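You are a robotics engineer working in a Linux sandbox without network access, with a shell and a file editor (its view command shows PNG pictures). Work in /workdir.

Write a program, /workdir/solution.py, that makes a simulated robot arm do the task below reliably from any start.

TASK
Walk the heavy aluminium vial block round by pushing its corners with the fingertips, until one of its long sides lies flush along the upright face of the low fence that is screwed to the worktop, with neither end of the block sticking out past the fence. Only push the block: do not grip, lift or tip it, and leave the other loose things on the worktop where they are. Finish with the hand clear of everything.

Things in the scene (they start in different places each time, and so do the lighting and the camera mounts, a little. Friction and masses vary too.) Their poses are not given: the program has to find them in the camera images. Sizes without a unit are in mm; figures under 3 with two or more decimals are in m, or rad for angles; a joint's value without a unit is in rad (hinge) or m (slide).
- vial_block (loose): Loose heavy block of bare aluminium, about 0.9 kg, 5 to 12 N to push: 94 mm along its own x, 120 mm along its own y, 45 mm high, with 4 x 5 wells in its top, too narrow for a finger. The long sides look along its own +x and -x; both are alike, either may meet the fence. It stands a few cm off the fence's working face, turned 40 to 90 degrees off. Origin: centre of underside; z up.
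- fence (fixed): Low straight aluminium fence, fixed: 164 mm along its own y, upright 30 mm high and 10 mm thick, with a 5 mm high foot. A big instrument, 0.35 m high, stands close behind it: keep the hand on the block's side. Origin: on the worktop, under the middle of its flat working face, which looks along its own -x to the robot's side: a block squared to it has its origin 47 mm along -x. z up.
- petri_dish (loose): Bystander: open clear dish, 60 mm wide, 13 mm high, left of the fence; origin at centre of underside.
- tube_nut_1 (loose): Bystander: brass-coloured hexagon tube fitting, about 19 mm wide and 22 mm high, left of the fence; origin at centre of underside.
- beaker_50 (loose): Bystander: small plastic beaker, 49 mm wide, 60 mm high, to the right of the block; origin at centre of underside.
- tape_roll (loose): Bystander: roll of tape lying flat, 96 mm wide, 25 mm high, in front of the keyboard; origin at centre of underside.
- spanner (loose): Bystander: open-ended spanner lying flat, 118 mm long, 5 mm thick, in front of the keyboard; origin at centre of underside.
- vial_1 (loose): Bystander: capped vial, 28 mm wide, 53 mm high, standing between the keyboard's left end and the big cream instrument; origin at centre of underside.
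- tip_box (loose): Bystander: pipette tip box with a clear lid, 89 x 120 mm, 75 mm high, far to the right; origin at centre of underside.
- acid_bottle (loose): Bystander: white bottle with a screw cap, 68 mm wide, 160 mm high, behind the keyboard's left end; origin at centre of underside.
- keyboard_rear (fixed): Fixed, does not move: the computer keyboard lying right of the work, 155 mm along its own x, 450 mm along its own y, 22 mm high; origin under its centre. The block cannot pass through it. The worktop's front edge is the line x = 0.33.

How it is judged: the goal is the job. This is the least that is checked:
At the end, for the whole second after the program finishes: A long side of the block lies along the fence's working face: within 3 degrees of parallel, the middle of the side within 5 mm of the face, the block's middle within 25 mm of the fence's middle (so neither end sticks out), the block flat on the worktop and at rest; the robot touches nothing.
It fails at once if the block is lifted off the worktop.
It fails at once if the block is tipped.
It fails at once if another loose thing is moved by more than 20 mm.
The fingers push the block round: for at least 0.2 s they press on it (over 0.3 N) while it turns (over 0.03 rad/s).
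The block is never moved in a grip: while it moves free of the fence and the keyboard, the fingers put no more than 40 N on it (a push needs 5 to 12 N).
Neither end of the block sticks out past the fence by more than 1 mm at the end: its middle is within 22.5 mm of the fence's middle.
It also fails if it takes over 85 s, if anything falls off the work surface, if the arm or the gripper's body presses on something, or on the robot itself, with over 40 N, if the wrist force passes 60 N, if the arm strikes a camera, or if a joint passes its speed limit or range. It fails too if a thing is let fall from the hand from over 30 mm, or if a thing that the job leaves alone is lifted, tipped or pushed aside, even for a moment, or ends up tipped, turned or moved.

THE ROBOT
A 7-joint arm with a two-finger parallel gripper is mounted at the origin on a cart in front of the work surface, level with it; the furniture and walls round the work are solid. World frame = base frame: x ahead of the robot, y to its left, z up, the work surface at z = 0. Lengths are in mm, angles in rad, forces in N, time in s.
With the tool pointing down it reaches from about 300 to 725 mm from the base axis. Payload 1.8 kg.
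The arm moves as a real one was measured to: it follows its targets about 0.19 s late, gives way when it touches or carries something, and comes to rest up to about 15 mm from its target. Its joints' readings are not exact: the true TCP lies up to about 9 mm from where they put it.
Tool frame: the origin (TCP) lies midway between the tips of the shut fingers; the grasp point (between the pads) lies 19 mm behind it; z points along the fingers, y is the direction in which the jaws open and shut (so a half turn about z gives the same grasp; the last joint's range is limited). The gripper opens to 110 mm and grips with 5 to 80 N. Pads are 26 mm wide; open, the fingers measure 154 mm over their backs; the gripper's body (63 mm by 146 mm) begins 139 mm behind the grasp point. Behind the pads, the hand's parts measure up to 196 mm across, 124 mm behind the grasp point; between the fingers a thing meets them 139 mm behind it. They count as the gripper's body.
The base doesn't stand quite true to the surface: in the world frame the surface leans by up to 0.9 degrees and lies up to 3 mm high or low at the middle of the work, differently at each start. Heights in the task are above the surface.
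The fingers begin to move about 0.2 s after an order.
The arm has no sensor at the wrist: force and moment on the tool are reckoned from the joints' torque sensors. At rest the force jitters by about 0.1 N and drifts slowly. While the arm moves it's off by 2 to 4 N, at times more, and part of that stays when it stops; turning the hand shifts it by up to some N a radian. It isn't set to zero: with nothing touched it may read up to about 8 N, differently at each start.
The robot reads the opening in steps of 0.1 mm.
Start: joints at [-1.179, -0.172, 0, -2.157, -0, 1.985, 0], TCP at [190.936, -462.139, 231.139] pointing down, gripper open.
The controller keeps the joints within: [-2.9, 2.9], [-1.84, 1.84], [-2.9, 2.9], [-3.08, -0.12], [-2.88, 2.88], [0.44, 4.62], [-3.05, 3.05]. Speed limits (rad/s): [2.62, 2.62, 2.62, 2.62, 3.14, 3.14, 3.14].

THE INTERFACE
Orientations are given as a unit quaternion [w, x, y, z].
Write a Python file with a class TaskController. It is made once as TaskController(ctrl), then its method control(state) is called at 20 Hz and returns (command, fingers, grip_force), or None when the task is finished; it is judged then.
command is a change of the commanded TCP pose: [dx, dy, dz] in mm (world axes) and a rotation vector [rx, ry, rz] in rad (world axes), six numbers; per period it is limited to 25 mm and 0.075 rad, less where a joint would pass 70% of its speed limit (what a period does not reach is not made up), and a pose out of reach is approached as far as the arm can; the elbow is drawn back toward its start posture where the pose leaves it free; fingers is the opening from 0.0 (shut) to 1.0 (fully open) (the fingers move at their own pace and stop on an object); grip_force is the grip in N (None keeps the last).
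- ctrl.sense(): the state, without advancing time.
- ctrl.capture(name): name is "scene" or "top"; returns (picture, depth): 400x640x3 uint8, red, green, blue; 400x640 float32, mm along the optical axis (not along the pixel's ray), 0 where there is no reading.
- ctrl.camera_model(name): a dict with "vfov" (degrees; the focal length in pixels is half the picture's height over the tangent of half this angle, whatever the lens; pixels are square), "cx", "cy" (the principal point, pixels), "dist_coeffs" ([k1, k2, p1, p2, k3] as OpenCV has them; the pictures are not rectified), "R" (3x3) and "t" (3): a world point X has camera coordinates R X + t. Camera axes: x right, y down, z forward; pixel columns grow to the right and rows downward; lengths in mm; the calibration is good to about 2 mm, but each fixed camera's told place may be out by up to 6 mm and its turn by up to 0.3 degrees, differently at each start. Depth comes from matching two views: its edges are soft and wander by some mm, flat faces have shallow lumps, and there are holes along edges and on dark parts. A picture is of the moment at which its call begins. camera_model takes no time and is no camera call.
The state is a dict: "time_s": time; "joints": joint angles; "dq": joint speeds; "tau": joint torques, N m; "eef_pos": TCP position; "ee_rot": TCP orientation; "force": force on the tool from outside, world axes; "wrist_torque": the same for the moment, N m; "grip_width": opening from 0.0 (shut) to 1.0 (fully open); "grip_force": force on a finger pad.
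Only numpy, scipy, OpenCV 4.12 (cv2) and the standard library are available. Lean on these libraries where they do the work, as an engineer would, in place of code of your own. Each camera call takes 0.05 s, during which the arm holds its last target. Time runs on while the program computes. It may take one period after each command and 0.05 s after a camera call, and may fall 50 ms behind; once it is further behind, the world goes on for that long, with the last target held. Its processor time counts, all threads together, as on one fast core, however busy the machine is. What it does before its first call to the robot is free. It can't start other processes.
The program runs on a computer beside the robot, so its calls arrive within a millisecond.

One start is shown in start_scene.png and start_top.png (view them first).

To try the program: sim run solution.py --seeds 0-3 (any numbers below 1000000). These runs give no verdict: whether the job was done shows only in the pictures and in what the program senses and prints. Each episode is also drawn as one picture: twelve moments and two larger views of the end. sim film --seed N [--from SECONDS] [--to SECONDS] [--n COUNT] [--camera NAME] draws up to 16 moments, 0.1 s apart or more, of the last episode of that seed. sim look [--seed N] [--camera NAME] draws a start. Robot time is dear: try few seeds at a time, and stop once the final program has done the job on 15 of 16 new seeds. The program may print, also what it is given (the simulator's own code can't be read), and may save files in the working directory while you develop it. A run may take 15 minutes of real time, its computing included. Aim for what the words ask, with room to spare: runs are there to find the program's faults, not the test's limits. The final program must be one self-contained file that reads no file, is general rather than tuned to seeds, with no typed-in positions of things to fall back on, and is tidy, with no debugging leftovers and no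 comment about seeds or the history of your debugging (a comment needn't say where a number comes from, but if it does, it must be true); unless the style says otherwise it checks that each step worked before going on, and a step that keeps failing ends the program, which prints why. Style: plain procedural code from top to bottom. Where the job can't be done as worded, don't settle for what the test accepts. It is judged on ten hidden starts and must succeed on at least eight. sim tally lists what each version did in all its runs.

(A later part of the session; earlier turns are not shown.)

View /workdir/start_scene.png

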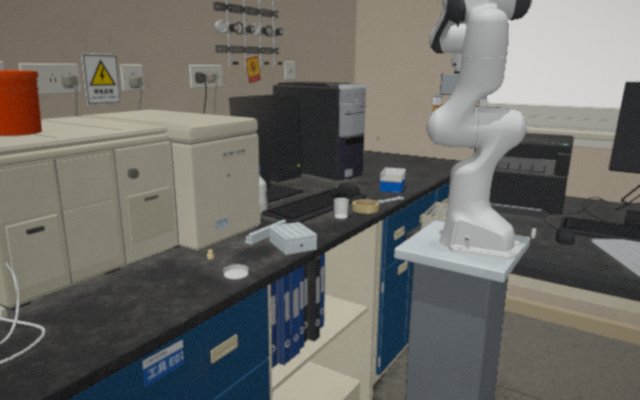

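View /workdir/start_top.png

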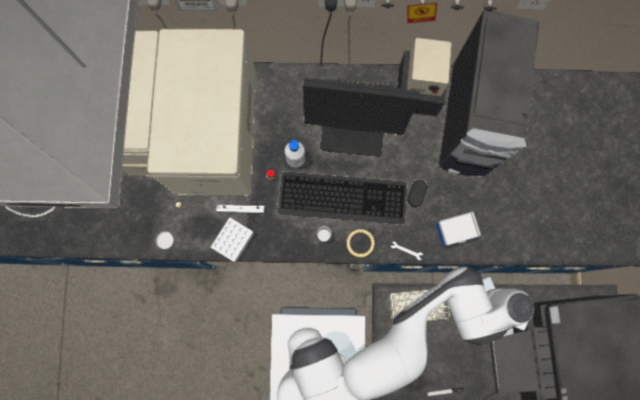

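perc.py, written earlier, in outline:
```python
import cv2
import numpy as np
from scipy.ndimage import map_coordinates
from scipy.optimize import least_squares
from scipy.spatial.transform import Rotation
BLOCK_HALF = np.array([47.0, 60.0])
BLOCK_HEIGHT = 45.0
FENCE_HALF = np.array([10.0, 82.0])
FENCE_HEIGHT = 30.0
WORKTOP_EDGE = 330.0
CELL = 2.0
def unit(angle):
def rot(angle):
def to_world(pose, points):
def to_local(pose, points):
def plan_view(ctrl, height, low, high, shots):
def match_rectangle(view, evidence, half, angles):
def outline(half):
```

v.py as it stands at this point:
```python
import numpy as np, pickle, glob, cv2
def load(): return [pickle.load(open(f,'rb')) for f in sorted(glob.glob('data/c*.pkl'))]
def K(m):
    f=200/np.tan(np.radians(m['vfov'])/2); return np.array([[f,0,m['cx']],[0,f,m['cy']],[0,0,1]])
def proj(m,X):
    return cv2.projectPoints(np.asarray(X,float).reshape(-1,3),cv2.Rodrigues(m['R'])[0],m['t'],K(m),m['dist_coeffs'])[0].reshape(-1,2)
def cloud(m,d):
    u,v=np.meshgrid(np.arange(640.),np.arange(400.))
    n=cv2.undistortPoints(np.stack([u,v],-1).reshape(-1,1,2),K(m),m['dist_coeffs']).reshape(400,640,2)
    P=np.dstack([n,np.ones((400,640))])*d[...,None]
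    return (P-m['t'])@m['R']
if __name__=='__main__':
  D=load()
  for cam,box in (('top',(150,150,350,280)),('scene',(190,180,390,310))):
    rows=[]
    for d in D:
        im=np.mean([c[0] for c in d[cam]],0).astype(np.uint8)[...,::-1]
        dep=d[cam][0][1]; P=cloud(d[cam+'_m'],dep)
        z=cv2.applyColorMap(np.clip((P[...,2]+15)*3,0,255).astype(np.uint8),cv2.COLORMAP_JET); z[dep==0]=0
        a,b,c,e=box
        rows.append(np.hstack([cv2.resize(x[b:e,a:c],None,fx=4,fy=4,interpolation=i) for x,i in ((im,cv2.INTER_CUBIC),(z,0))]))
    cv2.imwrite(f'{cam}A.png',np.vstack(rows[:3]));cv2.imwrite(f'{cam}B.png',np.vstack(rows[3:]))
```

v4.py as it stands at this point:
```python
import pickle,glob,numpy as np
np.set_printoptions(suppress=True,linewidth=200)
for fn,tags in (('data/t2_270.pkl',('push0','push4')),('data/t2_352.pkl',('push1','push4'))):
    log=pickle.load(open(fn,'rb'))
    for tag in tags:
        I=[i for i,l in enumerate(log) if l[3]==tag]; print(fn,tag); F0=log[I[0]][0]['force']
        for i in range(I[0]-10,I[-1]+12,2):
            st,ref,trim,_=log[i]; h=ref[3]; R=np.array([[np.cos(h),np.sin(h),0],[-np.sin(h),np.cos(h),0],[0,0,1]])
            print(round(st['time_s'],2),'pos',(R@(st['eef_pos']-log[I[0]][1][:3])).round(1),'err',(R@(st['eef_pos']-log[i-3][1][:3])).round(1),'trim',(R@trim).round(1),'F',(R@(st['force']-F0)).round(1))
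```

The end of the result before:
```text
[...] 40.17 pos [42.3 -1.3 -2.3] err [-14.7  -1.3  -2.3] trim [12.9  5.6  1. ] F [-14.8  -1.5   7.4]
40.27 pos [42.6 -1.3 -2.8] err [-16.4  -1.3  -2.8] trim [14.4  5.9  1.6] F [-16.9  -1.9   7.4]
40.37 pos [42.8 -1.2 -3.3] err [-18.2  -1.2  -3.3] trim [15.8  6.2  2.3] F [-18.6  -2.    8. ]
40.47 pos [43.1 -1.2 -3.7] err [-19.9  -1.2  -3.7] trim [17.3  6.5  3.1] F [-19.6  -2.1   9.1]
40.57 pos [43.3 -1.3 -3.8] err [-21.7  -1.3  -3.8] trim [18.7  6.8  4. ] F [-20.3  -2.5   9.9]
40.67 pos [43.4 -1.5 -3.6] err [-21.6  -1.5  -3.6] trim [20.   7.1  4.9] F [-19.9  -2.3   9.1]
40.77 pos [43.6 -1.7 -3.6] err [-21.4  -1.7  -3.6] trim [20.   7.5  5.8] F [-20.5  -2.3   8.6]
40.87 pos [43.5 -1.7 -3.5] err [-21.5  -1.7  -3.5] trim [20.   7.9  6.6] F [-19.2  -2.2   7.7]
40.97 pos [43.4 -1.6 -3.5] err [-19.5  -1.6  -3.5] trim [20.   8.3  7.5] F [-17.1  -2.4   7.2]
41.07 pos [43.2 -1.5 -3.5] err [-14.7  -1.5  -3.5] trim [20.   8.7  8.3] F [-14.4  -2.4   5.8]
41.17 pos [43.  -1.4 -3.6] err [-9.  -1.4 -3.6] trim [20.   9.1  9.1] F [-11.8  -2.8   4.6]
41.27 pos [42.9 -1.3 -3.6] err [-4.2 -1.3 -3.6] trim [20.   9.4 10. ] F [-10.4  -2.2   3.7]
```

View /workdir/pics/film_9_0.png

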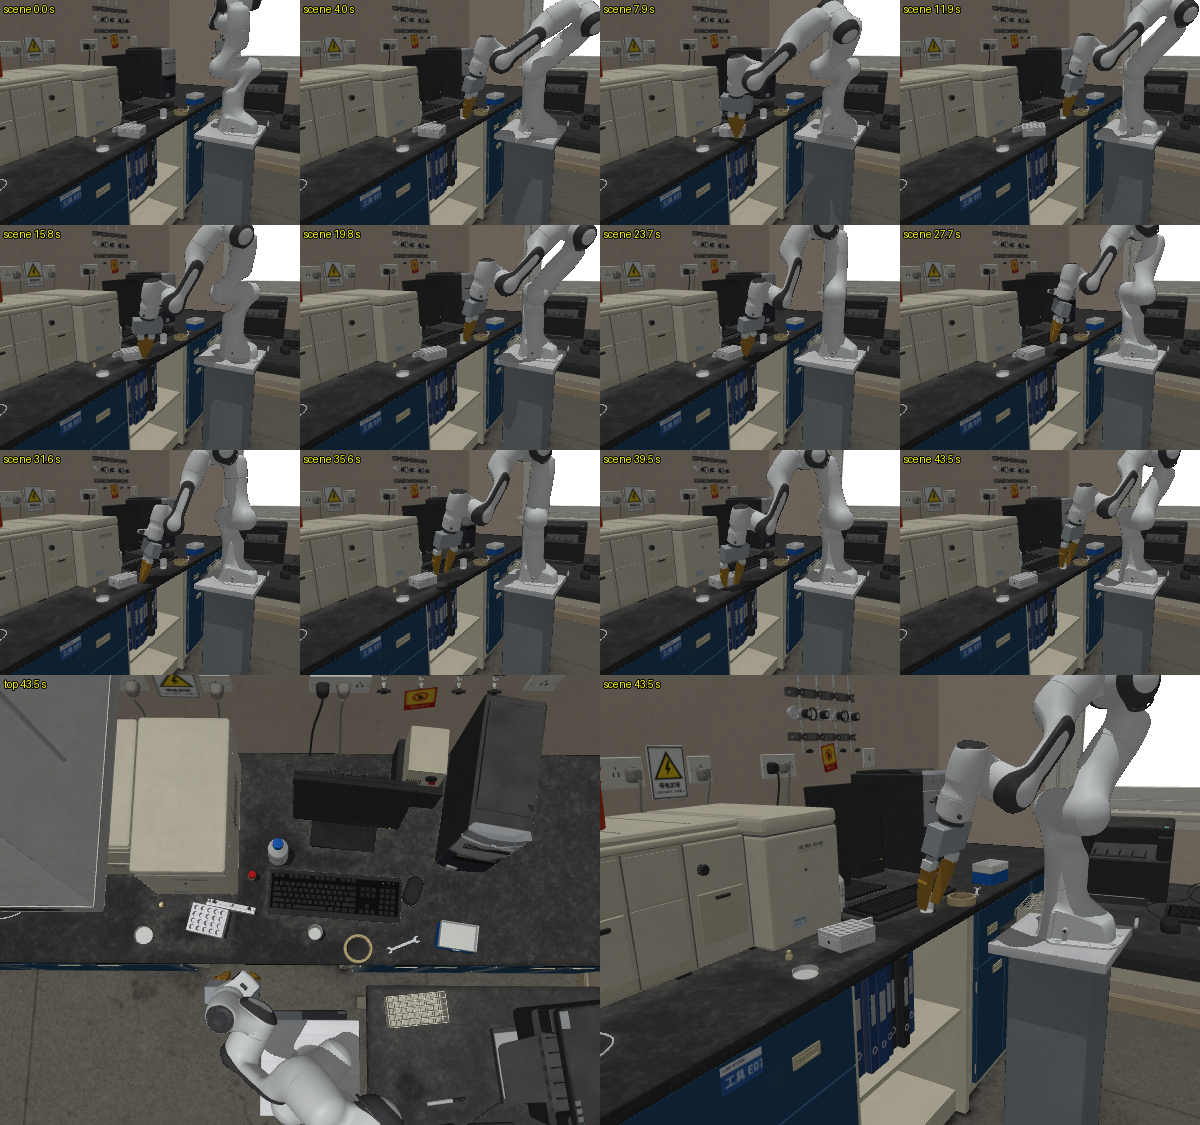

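```bash
cd /workdir; cat > tp2.py <<'E'
from perc import *
from v import load,proj,cloud
import pickle
np.set_printoptions(suppress=True,linewidth=220)
class C:
    def __init__(s,d): s.d=d;s.i=0
    def camera_model(s,n): return s.d[n+'_m']
    def capture(s,n): s.i+=1; return s.d[n][s.i%5]
o=[]
for d in load():
    c=C(d)
    v=plan_view(c,30.,(300,-700),(730,700),5)
    z=v['points'][...,2]
    s,f=match_rectangle(v,(v['grey']>150)&~(z>70),FENCE_HALF,np.radians(np.arange(-45,46,3)))
    f,q=fit_edges(v,f,FENCE_HALF)
    U,V=np.meshgrid(np.arange(-24,25,2.),np.arange(-40,41,2.),indexing='ij')
    P=to_world(f,np.dstack([U,V]))
    print(map_coordinates(v['grey'],np.moveaxis((P-v['low'])/CELL,-1,0),order=1).mean(1).round())
    print(np.nanmean(map_coordinates(z,np.moveaxis((P-v['low'])/CELL,-1,0),order=0),1).round())
    im=np.mean([c[0] for c in d['scene']],0).astype(np.uint8)[...,::-1]
    u,w=proj(d['scene_m'],[*f[:2],15])[0].astype(int)
    o.append(cv2.resize(np.clip(im[w-20:w+20,u-35:u+25]*1.6,0,255).astype(np.uint8),None,fx=8,fy=8,interpolation=cv2.INTER_CUBIC))
cv2.imwrite('o.png',np.vstack([np.hstack(o[:3]),np.hstack(o[3:])]))
E
python3 tp2.py; sim film --seed 0 --from 43 --to 43.4 --n 1 --camera top;  python3 -c "
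import cv2,numpy as np
a=cv2.imread('pics/film_9_0.png')[880:1010,160:300];b=cv2.imread('pics/film_9_1.png')[880:1010,160:300]
cv2.imwrite('o2.png',cv2.resize(np.hstack([a,b]),None,fx=6,fy=6,interpolation=cv2.INTER_CUBIC))"
```

View /workdir/o.png

View /workdir/o2.png

```text
[ 87.  87.  88.  91. 103. 130. 170. 210. 235. 243. 240. 237. 235. 236. 239. 240. 233. 208. 167. 126.  99.  90.  90.  92.  92.]
[ 1. -1. -1. -0.  2.  7. 10. 13. 19. 21. 22. 21. 18. 17. 14. 11. 10.  7.  7.  5.  5.  4.  4.  3.  3.]
[ 93.  91.  86.  83.  90. 111. 144. 183. 213. 225. 226. 223. 220. 220. 222. 222. 214. 188. 154. 125. 109. 104. 104. 105. 105.]
[ 7.  8. 10. 12. 15. 19. 23. 25. 28. 29. 28. 25. 23. 19. 15. 12.  9.  8.  7.  6.  5.  5.  5.  4.  3.]
[ 87.  87.  88.  90. 101. 126. 166. 206. 231. 237. 235. 229. 225. 225. 227. 229. 224. 201. 163. 124.  99.  90.  89.  89.  89.]
[ 8.  9. 10. 13. 15. 19. 24. 28. 30. 30. 28. 25. 22. 18. 16. 14. 12. 11. 10. 10.  9. 10.  9.  9.  9.]
[ 94.  92.  93.  97. 114. 146. 189. 224. 242. 245. 244. 242. 240. 239. 239. 241. 240. 225. 188. 142. 107.  91.  88.  89.  89.]
[ 8.  8.  8. 11. 13. 18. 22. 25. 26. 27. 25. 21. 19. 15. 12. 10.  8.  6.  5.  4.  3.  2.  1.  1.  1.]
[107. 106. 103. 100. 105. 128. 168. 209. 233. 239. 238. 235. 234. 235. 237. 238. 233. 211. 172. 134. 110. 102. 102. 103. 103.]
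[ 1.  3.  5.  8. 12. 17. 20. 21. 21. 20. 18. 14. 10.  7.  6.  5.  3.  2.  0. -0. -1. -2. -2. -1. -1.]
[108. 109. 110. 108. 112. 133. 171. 212. 238. 244. 243. 241. 239. 239. 240. 241. 235. 212. 176. 142. 121. 113. 113. 112. 111.]
[-1. -1. -0.  3.  7. 12. 16. 20. 21. 21. 19. 17. 13. 11.  8.  6.  4.  3.  1.  1.  0.  0. -1. -2. -1.]
picture: /workdir/pics/part_0_0.png
```

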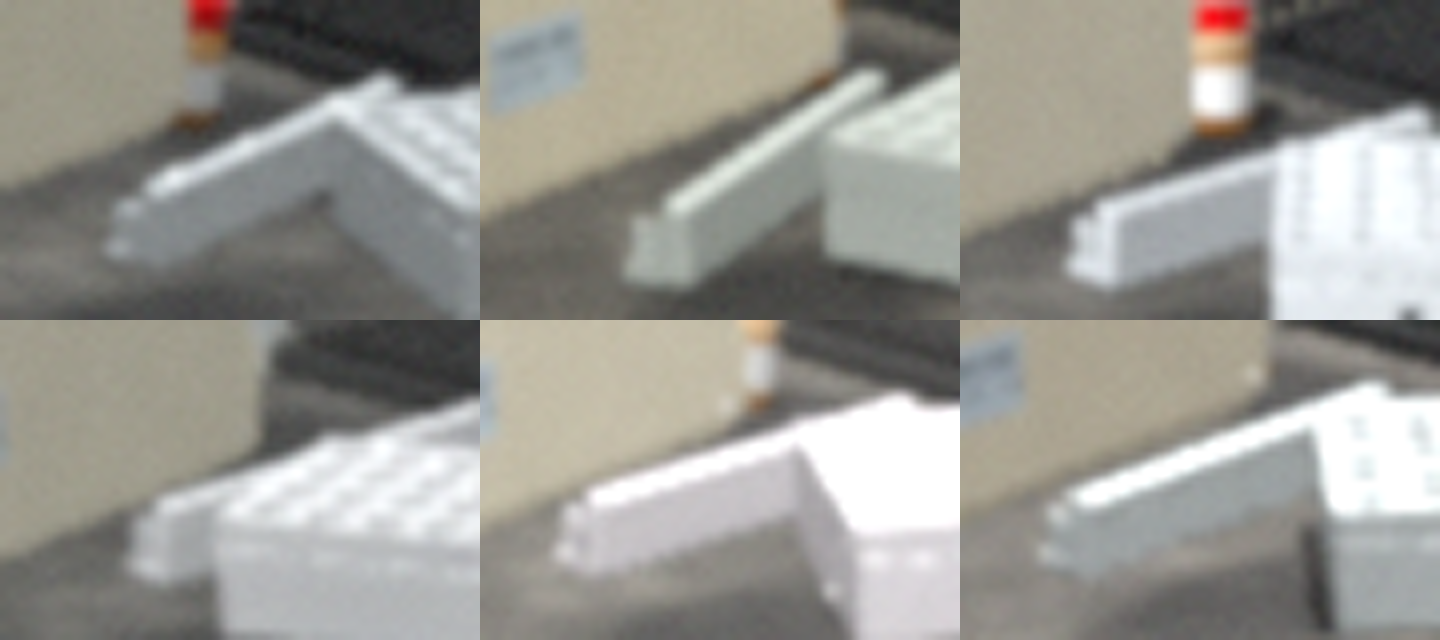

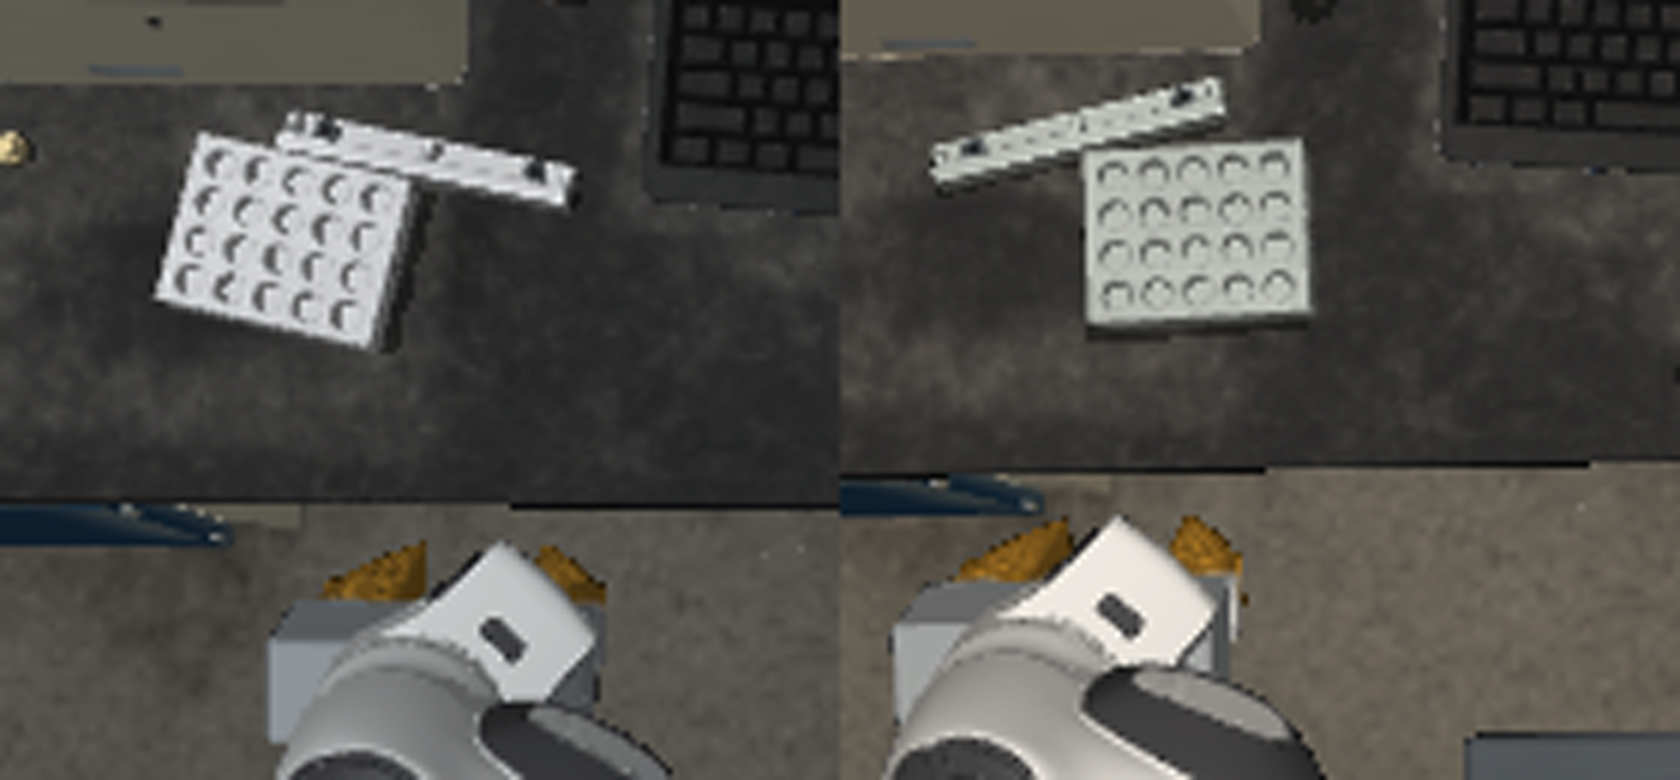

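View /workdir/pics/part_0_0.png

```bash
cd /workdir; sim film --seed 1 --from 38.8 --to 42 --n 9 --camera scene;  python3 -c "
import cv2,numpy as np
a=cv2.imread('pics/film_9_0.png')[900:970,790:900];b=cv2.imread('pics/film_9_1.png')[900:970,790:900]
cv2.imwrite('o2.png',cv2.resize(np.hstack([a,b]),None,fx=8,fy=8,interpolation=cv2.INTER_CUBIC))"; ls pics
```

View /workdir/o2.png

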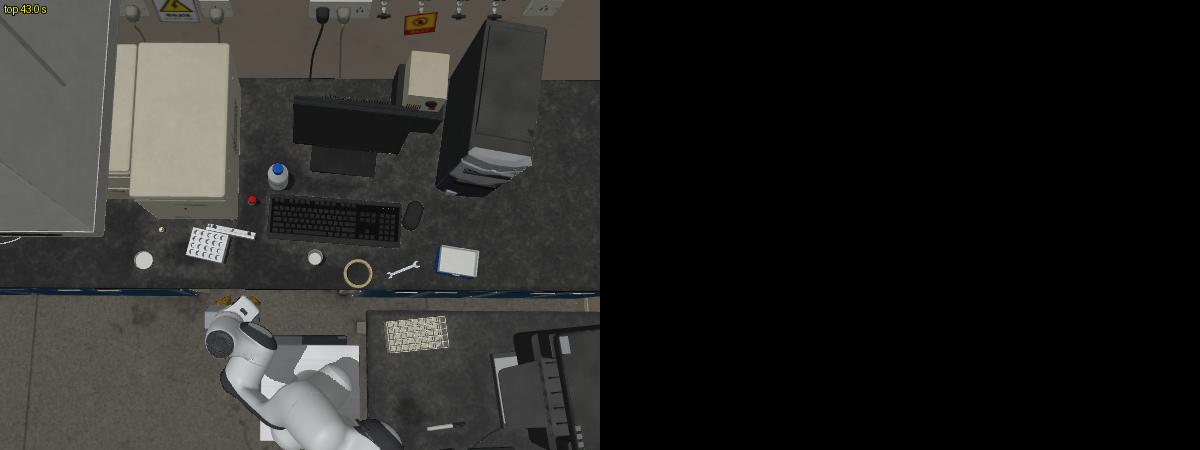

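```text
picture: /workdir/pics/part_1_1.png
film_7_0.png
film_9_0.png
film_9_1.png
part_0_0.png
part_1_1.png
```

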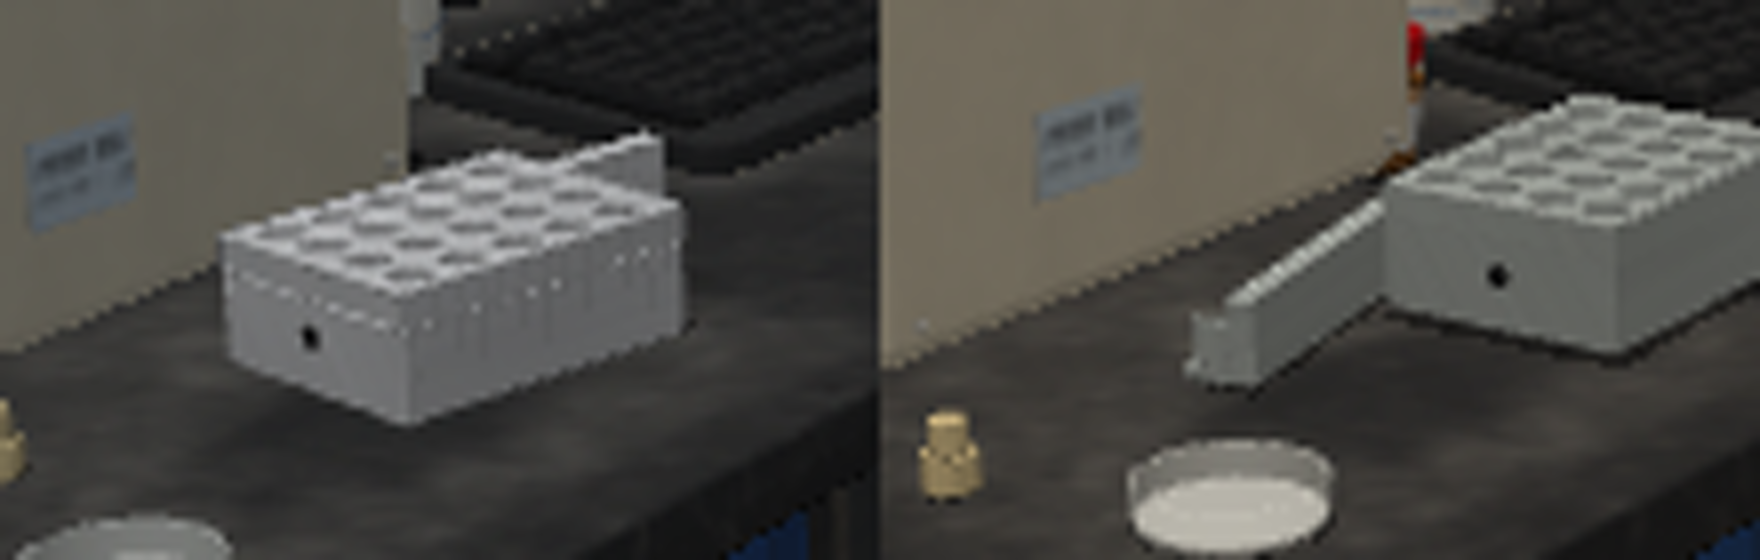

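```bash
cd /workdir; cat > tp3.py <<'E'
from perc import *
from v import load,proj,cloud
class C:
    def __init__(s,d): s.d=d;s.i=0
    def camera_model(s,n): return s.d[n+'_m']
    def capture(s,n): s.i+=1; return s.d[n][s.i%5]
o=[]
def box(p,x0,x1,h,H):
    c=to_world(p,[[x0,-h],[x1,-h],[x1,h],[x0,h]]); return np.r_[np.c_[c,np.zeros(4)],np.c_[c,np.full(4,H)]]
for d in load():
    c=C(d)
    v=plan_view(c,30.,(300,-700),(730,700),5)
    z=v['points'][...,2]
    s,f=match_rectangle(v,(v['grey']>150)&~(z>70),FENCE_HALF,np.radians(np.arange(-45,46,3)))
    f,q=fit_edges(v,f,FENCE_HALF)
    v=plan_view(c,45.,f[:2]-[260,240],f[:2]+[60,240],2); z=v['points'][...,2]
    _,b=match_rectangle(v,((z>25)&(z<70))*.5+(v['grey']>150)*~(z>70)*.5,BLOCK_HALF,np.radians(np.arange(-90,90,5)))
    b,q=fit_edges(v,b,BLOCK_HALF)
    print('corner gap',to_local(f,box(b,-47,47,60,0)[:4,:2])[:,0].max()+10)
    m=d['scene_m']
    im=np.mean([c[0] for c in d['scene']],0)[...,::-1].astype(np.float32)
    B=proj(m,box(b,-47,47,60,45)); F=proj(m,box(f,-10,0,82,30))
    g=im.mean(2); G=np.hypot(cv2.Sobel(g,-1,1,0),cv2.Sobel(g,-1,0,1))
    hull=cv2.convexHull(B.astype(np.float32))[:,0]; pts=np.concatenate([np.linspace(hull[i],hull[i-1],20) for i in range(len(hull))])
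    sh=max(((dx,dy) for dx in np.arange(-8,8,.2) for dy in np.arange(-6,6,.2)),key=lambda s:map_coordinates(G,(pts+s)[:,::-1].T,order=1).mean()); print(sh)
    u,w=(proj(m,[*f[:2],15])[0]+sh).astype(int); S=9; org=np.array([u-28,w-14])
    c=cv2.resize(np.clip(im[w-14:w+30,u-28:u+60]*1.4,0,255).astype(np.uint8),None,fx=S,fy=S,interpolation=cv2.INTER_CUBIC)
    for P,col in ((B,(0,0,255)),(F,(0,255,0))):
        P=((P+sh-org+.5)*S).astype(int)
        for i in range(4):
            for a,e in ((i,(i+1)%4),(i+4,(i+1)%4+4),(i,i+4)): cv2.line(c,tuple(P[a]),tuple(P[e]),col,1)
    o.append(c)
cv2.imwrite('o.png',np.vstack([np.hstack(o[i:i+2]) for i in (0,2,4)]))
E
python3 tp3.py
```

View /workdir/o.png

```text
corner gap -24.17142526418965
(np.float64(-3.1999999999999957), np.float64(-0.19999999999999485))
corner gap -30.384402611672066
(np.float64(-0.7999999999999936), np.float64(-0.19999999999999485))
corner gap -19.56640635437754
(np.float64(2.20000000000001), np.float64(2.4000000000000075))
corner gap -19.46086527496775
(np.float64(4.20000000000001), np.float64(-0.5999999999999952))
corner gap -18.765225536069156
(np.float64(-1.9999999999999947), np.float64(-2.599999999999997))
corner gap -24.605761951894863
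(np.float64(-2.199999999999995), np.float64(-2.599999999999997))
```

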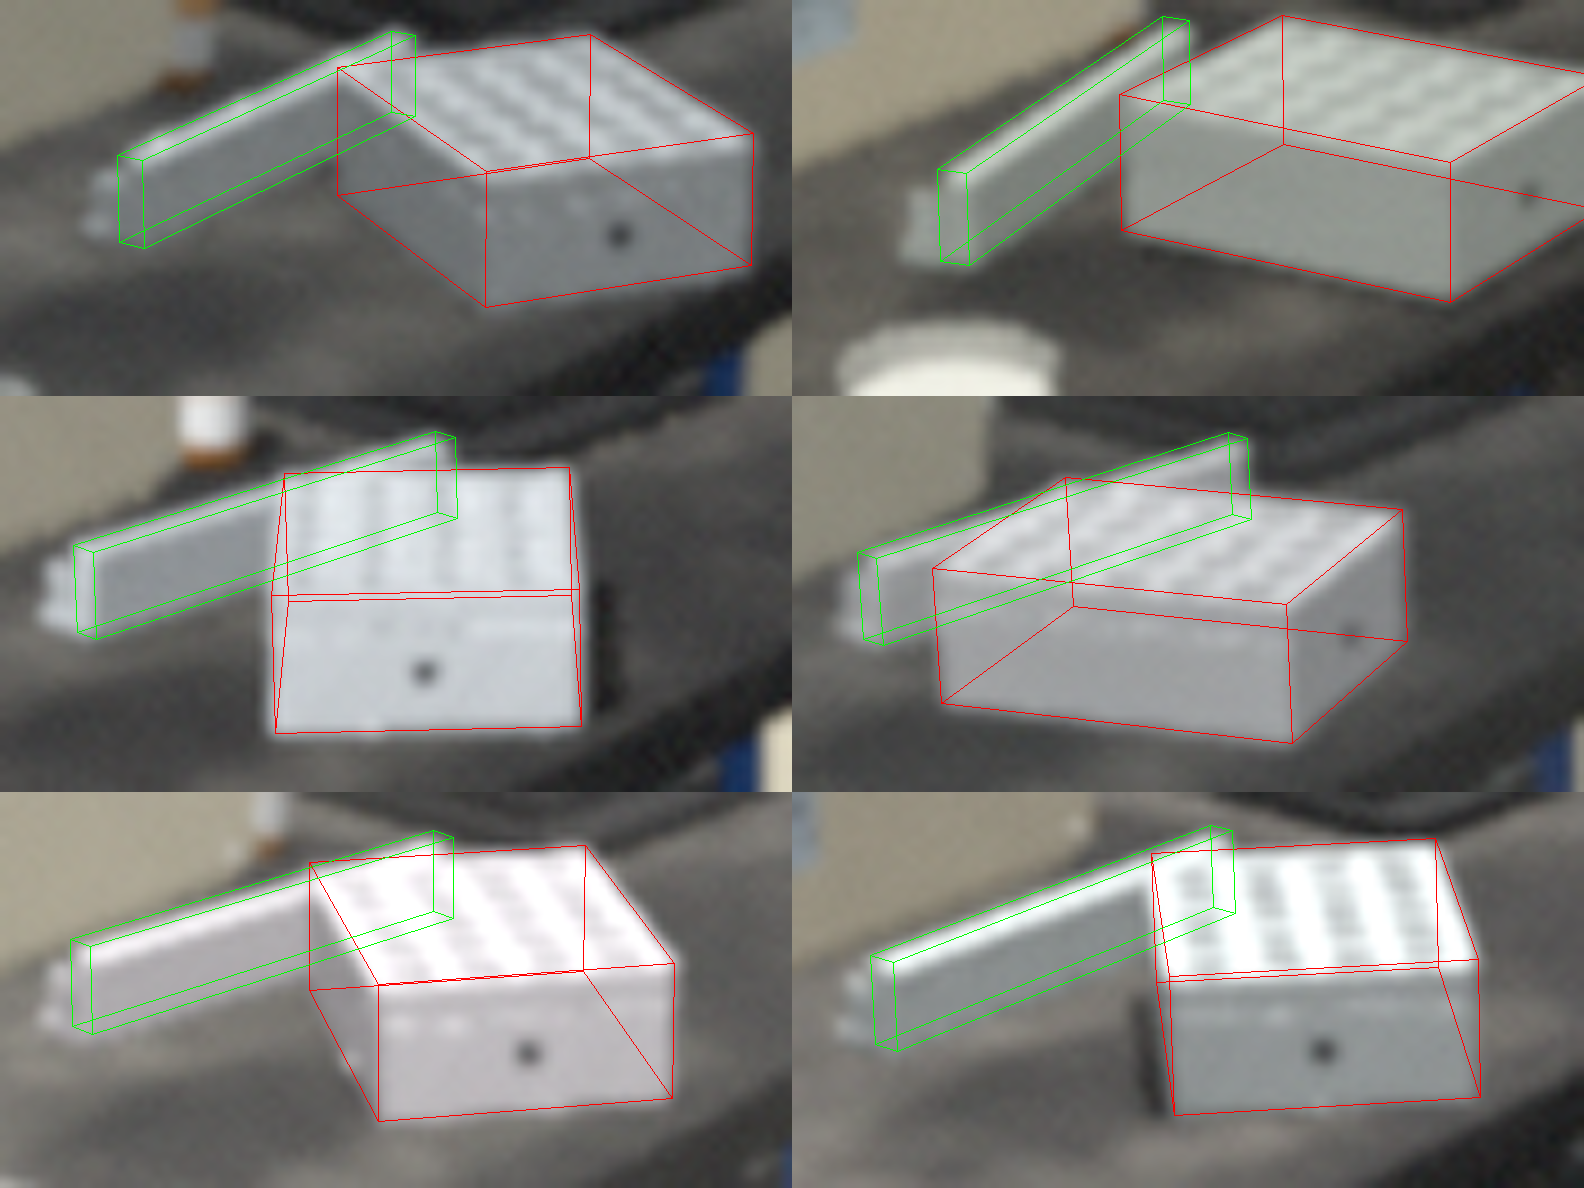

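View /workdir/pics/part_1_1.png

```bash
cd /workdir; sed -i "s/('push0','push4')/('push4',)/; s/('push1','push4')/('push4',)/; s/I\[0\]-10,I\[-1\]+12,2/I[-1],I[-1]+40,2/" v4.py; python3 v4.py
```

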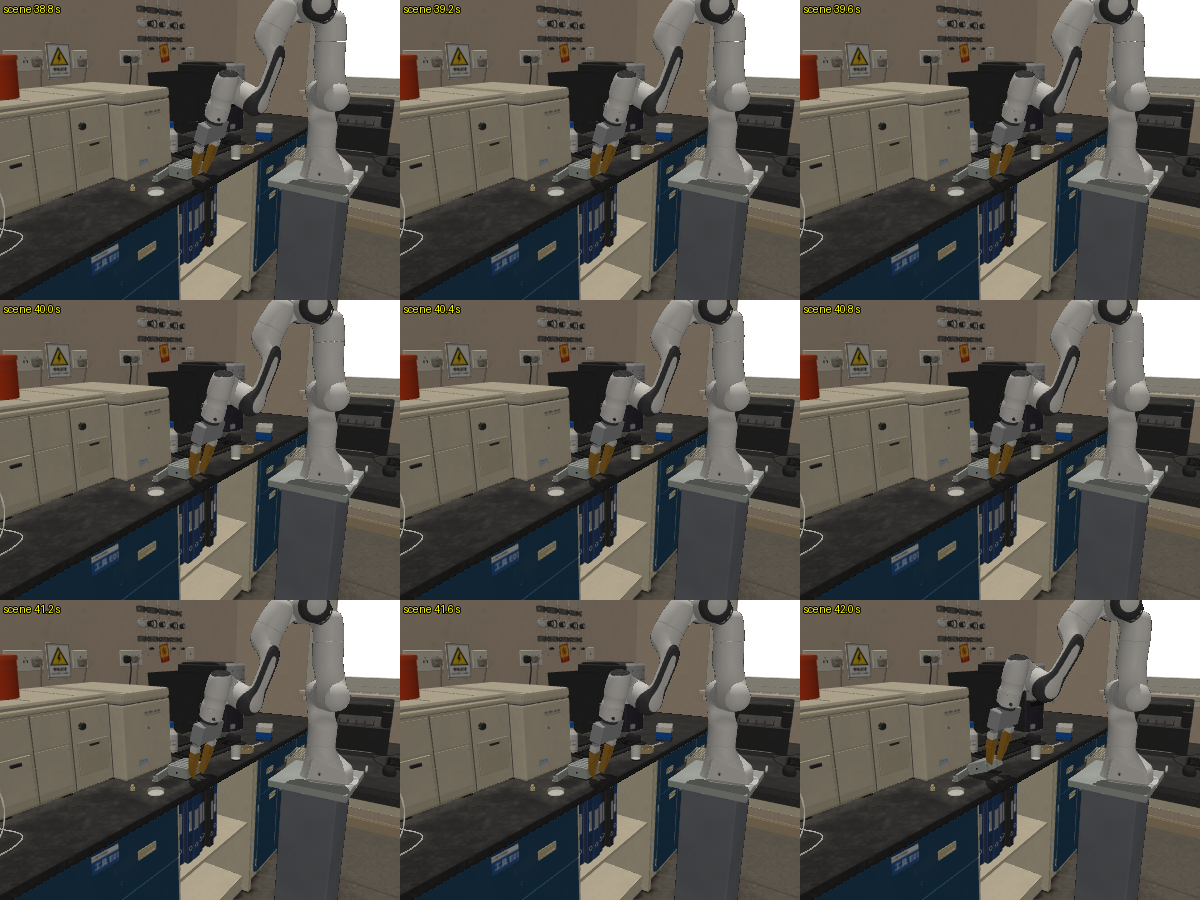

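```text
data/t2_270.pkl push4
39.39 pos [27.6  0.  -1. ] err [-24.4   0.   -1. ] trim [16.1  1.5 -0.5] F [-20.    1.3   6.3]
39.49 pos [27.7 -0.  -1. ] err [-26.3  -0.   -1. ] trim [17.9  0.6 -0.2] F [-21.5   0.5   7.4]
39.59 pos [27.7 -0.  -1. ] err [-26.7  -0.   -1. ] trim [19.7 -0.4  0. ] F [-21.3   0.9   7.2]
39.69 pos [27.6  0.  -1.1] err [-23.1   0.   -1.1] trim [21.3 -1.4  0.3] F [-20.3   0.8   7. ]
39.79 pos [27.5  0.1 -1. ] err [-17.5   0.1  -1. ] trim [21.7 -2.8  0.5] F [-18.8   0.8   6.4]
39.89 pos [27.4  0.  -1.1] err [-11.9   0.   -1.1] trim [22.  -3.9  0.8] F [-17.2   1.8   5.7]
39.99 pos [27.4 -0.  -1.1] err [-8.2 -0.  -1.1] trim [22.2 -4.6  1. ] F [-16.6   2.1   5.4]
40.09 pos [27.4 -0.1 -1.2] err [-7.6 -0.1 -1.2] trim [22.4 -5.1  1.3] F [-17.2   2.    5.2]
40.19 pos [27.4 -0.1 -0.8] err [-7.6 -0.1 -2.5] trim [22.5 -5.6  1.6] F [-15.7   2.8   1.2]
40.29 pos [27.3 -0.3  0. ] err [ -7.7  -0.3 -12.7] trim [22.7 -6.   2.6] F [-13.6   2.5  -6.3]
40.39 pos [27.4 -1.   2.8] err [ -7.6  -1.  -26.7] trim [22.8 -6.4  4. ] F [-12.9   2.9  -8.7]
40.49 pos [28.  -2.2 11.4] err [ -7.   -2.2 -34.8] trim [22.8 -6.7  5.5] F [-15.8   2.1  -8.7]
40.59 pos [28.4 -2.6 24.5] err [ -6.6  -2.5 -32.8] trim [22.8 -6.7  6.9] F [-13.5   2.5  -6.2]
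40.69 pos [30.6 -2.7 38.3] err [ -4.   -1.4 -20.8] trim [22.7 -6.9  8.3] F [-13.2   2.1  -3.1]
40.79 pos [34.2 -3.  50.3] err [ 3.2  4.2 -9.6] trim [22.5 -7.4  9.8] F [-6.9  5.  -6.5]
40.89 pos [36.6 -8.1 58.3] err [12.5  9.3 -3.1] trim [21.4 -9.3 11.2] F [-2.6  4.7 -1.5]
40.99 pos [ 38.8 -20.6  64.7] err [24.8 10.   1.3] trim [ 19.9 -11.6  11.7] F [ 0.8  3.7 -1.9]
41.09 pos [ 34.1 -38.2  69.2] err [33.   7.5  3.2] trim [ 18.3 -13.5  11.2] F [ 1.8  3.1 -1.6]
41.19 pos [ 20.9 -56.9  72. ] err [35.1  4.6  3.3] trim [ 16.5 -14.6  10.4] F [ 1.1  3.1 -2.9]
41.29 pos [  2.7 -75.1  74.2] err [33.9  2.   2.7] trim [ 14.5 -15.2   9.6] F [ 0.7  1.7 -2. ]
data/t2_352.pkl push4
40.72 pos [43.5 -1.6 -3.6] err [-21.5  -1.6  -3.6] trim [20.   7.3  5.3] F [-20.2  -2.3   9.1]
40.82 pos [43.6 -1.7 -3.5] err [-21.4  -1.7  -3.5] trim [20.   7.7  6.2] F [-20.   -2.3   8.1]
40.92 pos [43.5 -1.7 -3.5] err [-21.   -1.7  -3.5] trim [20.   8.1  7. ] F [-18.1  -2.2   7.3]
41.02 pos [43.3 -1.6 -3.5] err [-17.3  -1.6  -3.5] trim [20.   8.5  7.9] F [-16.2  -2.3   6.6]
41.12 pos [43.1 -1.5 -3.6] err [-11.9  -1.5  -3.6] trim [20.   8.9  8.7] F [-13.2  -2.4   5.2]
41.22 pos [42.9 -1.3 -3.6] err [-6.4 -1.3 -3.6] trim [20.   9.3  9.6] F [-10.7  -2.6   3.6]
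41.32 pos [42.9 -1.2 -3.6] err [-2.7 -1.2 -3.6] trim [20.   9.6 10.4] F [-10.1  -2.3   3.5]
41.42 pos [42.8 -1.2 -3.6] err [-2.2 -1.2 -3.6] trim [20.   9.9 11.3] F [-10.3  -2.5   3.6]
41.52 pos [42.9 -1.3 -3.2] err [-2.1 -1.3 -4.9] trim [20.  10.2 12.1] F [-9.3 -1.1  0.4]
41.62 pos [42.8 -0.9 -0.8] err [ -2.2  -0.9 -13.5] trim [20.  10.5 13.5] F [-8.9 -0.2 -5. ]
41.72 pos [43.4  0.   6.6] err [ -1.6   0.  -22.9] trim [20.  10.6 14.9] F [-9.1 -1.1 -5.8]
41.82 pos [44.6  1.3 20.2] err [ -0.4   1.3 -26. ] trim [20.  10.6 16.3] F [-9.2 -1.7 -4.6]
41.92 pos [48.3  2.5 37.4] err [  3.3   2.5 -20. ] trim [19.9 10.2 17.8] F [-6.2 -0.4 -2.7]
42.02 pos [53.1  3.4 52.4] err [ 8.7  3.3 -6.7] trim [18.8  9.5 19.2] F [-4.7  0.4 -1. ]
42.12 pos [57.9  8.1 65.1] err [17.5  7.2  5.2] trim [17.3  8.5 20. ] F [ 1.4 -0.5  0.2]
42.22 pos [60.2 12.2 74.8] err [27.2  9.9 13.4] trim [15.9  7.1 18.7] F [0.1 0.1 0.2]
42.32 pos [56.2 15.5 79.9] err [33.4 11.4 16.4] trim [14.5  5.6 17.2] F [2.3 0.8 0.7]
42.42 pos [45.5 18.6 81. ] err [35.  12.2 15.1] trim [13.   4.2 15.8] F [1.4 1.2 0.4]
42.52 pos [30.4 21.4 80.5] err [33.4 12.5 11.9] trim [11.6  2.8 14.3] F [ 2.   0.7 -1. ]
42.62 pos [13.4 23.9 80.4] err [30.7 12.3  8.9] trim [10.1  1.3 12.9] F [0.7 1.9 0.2]
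```

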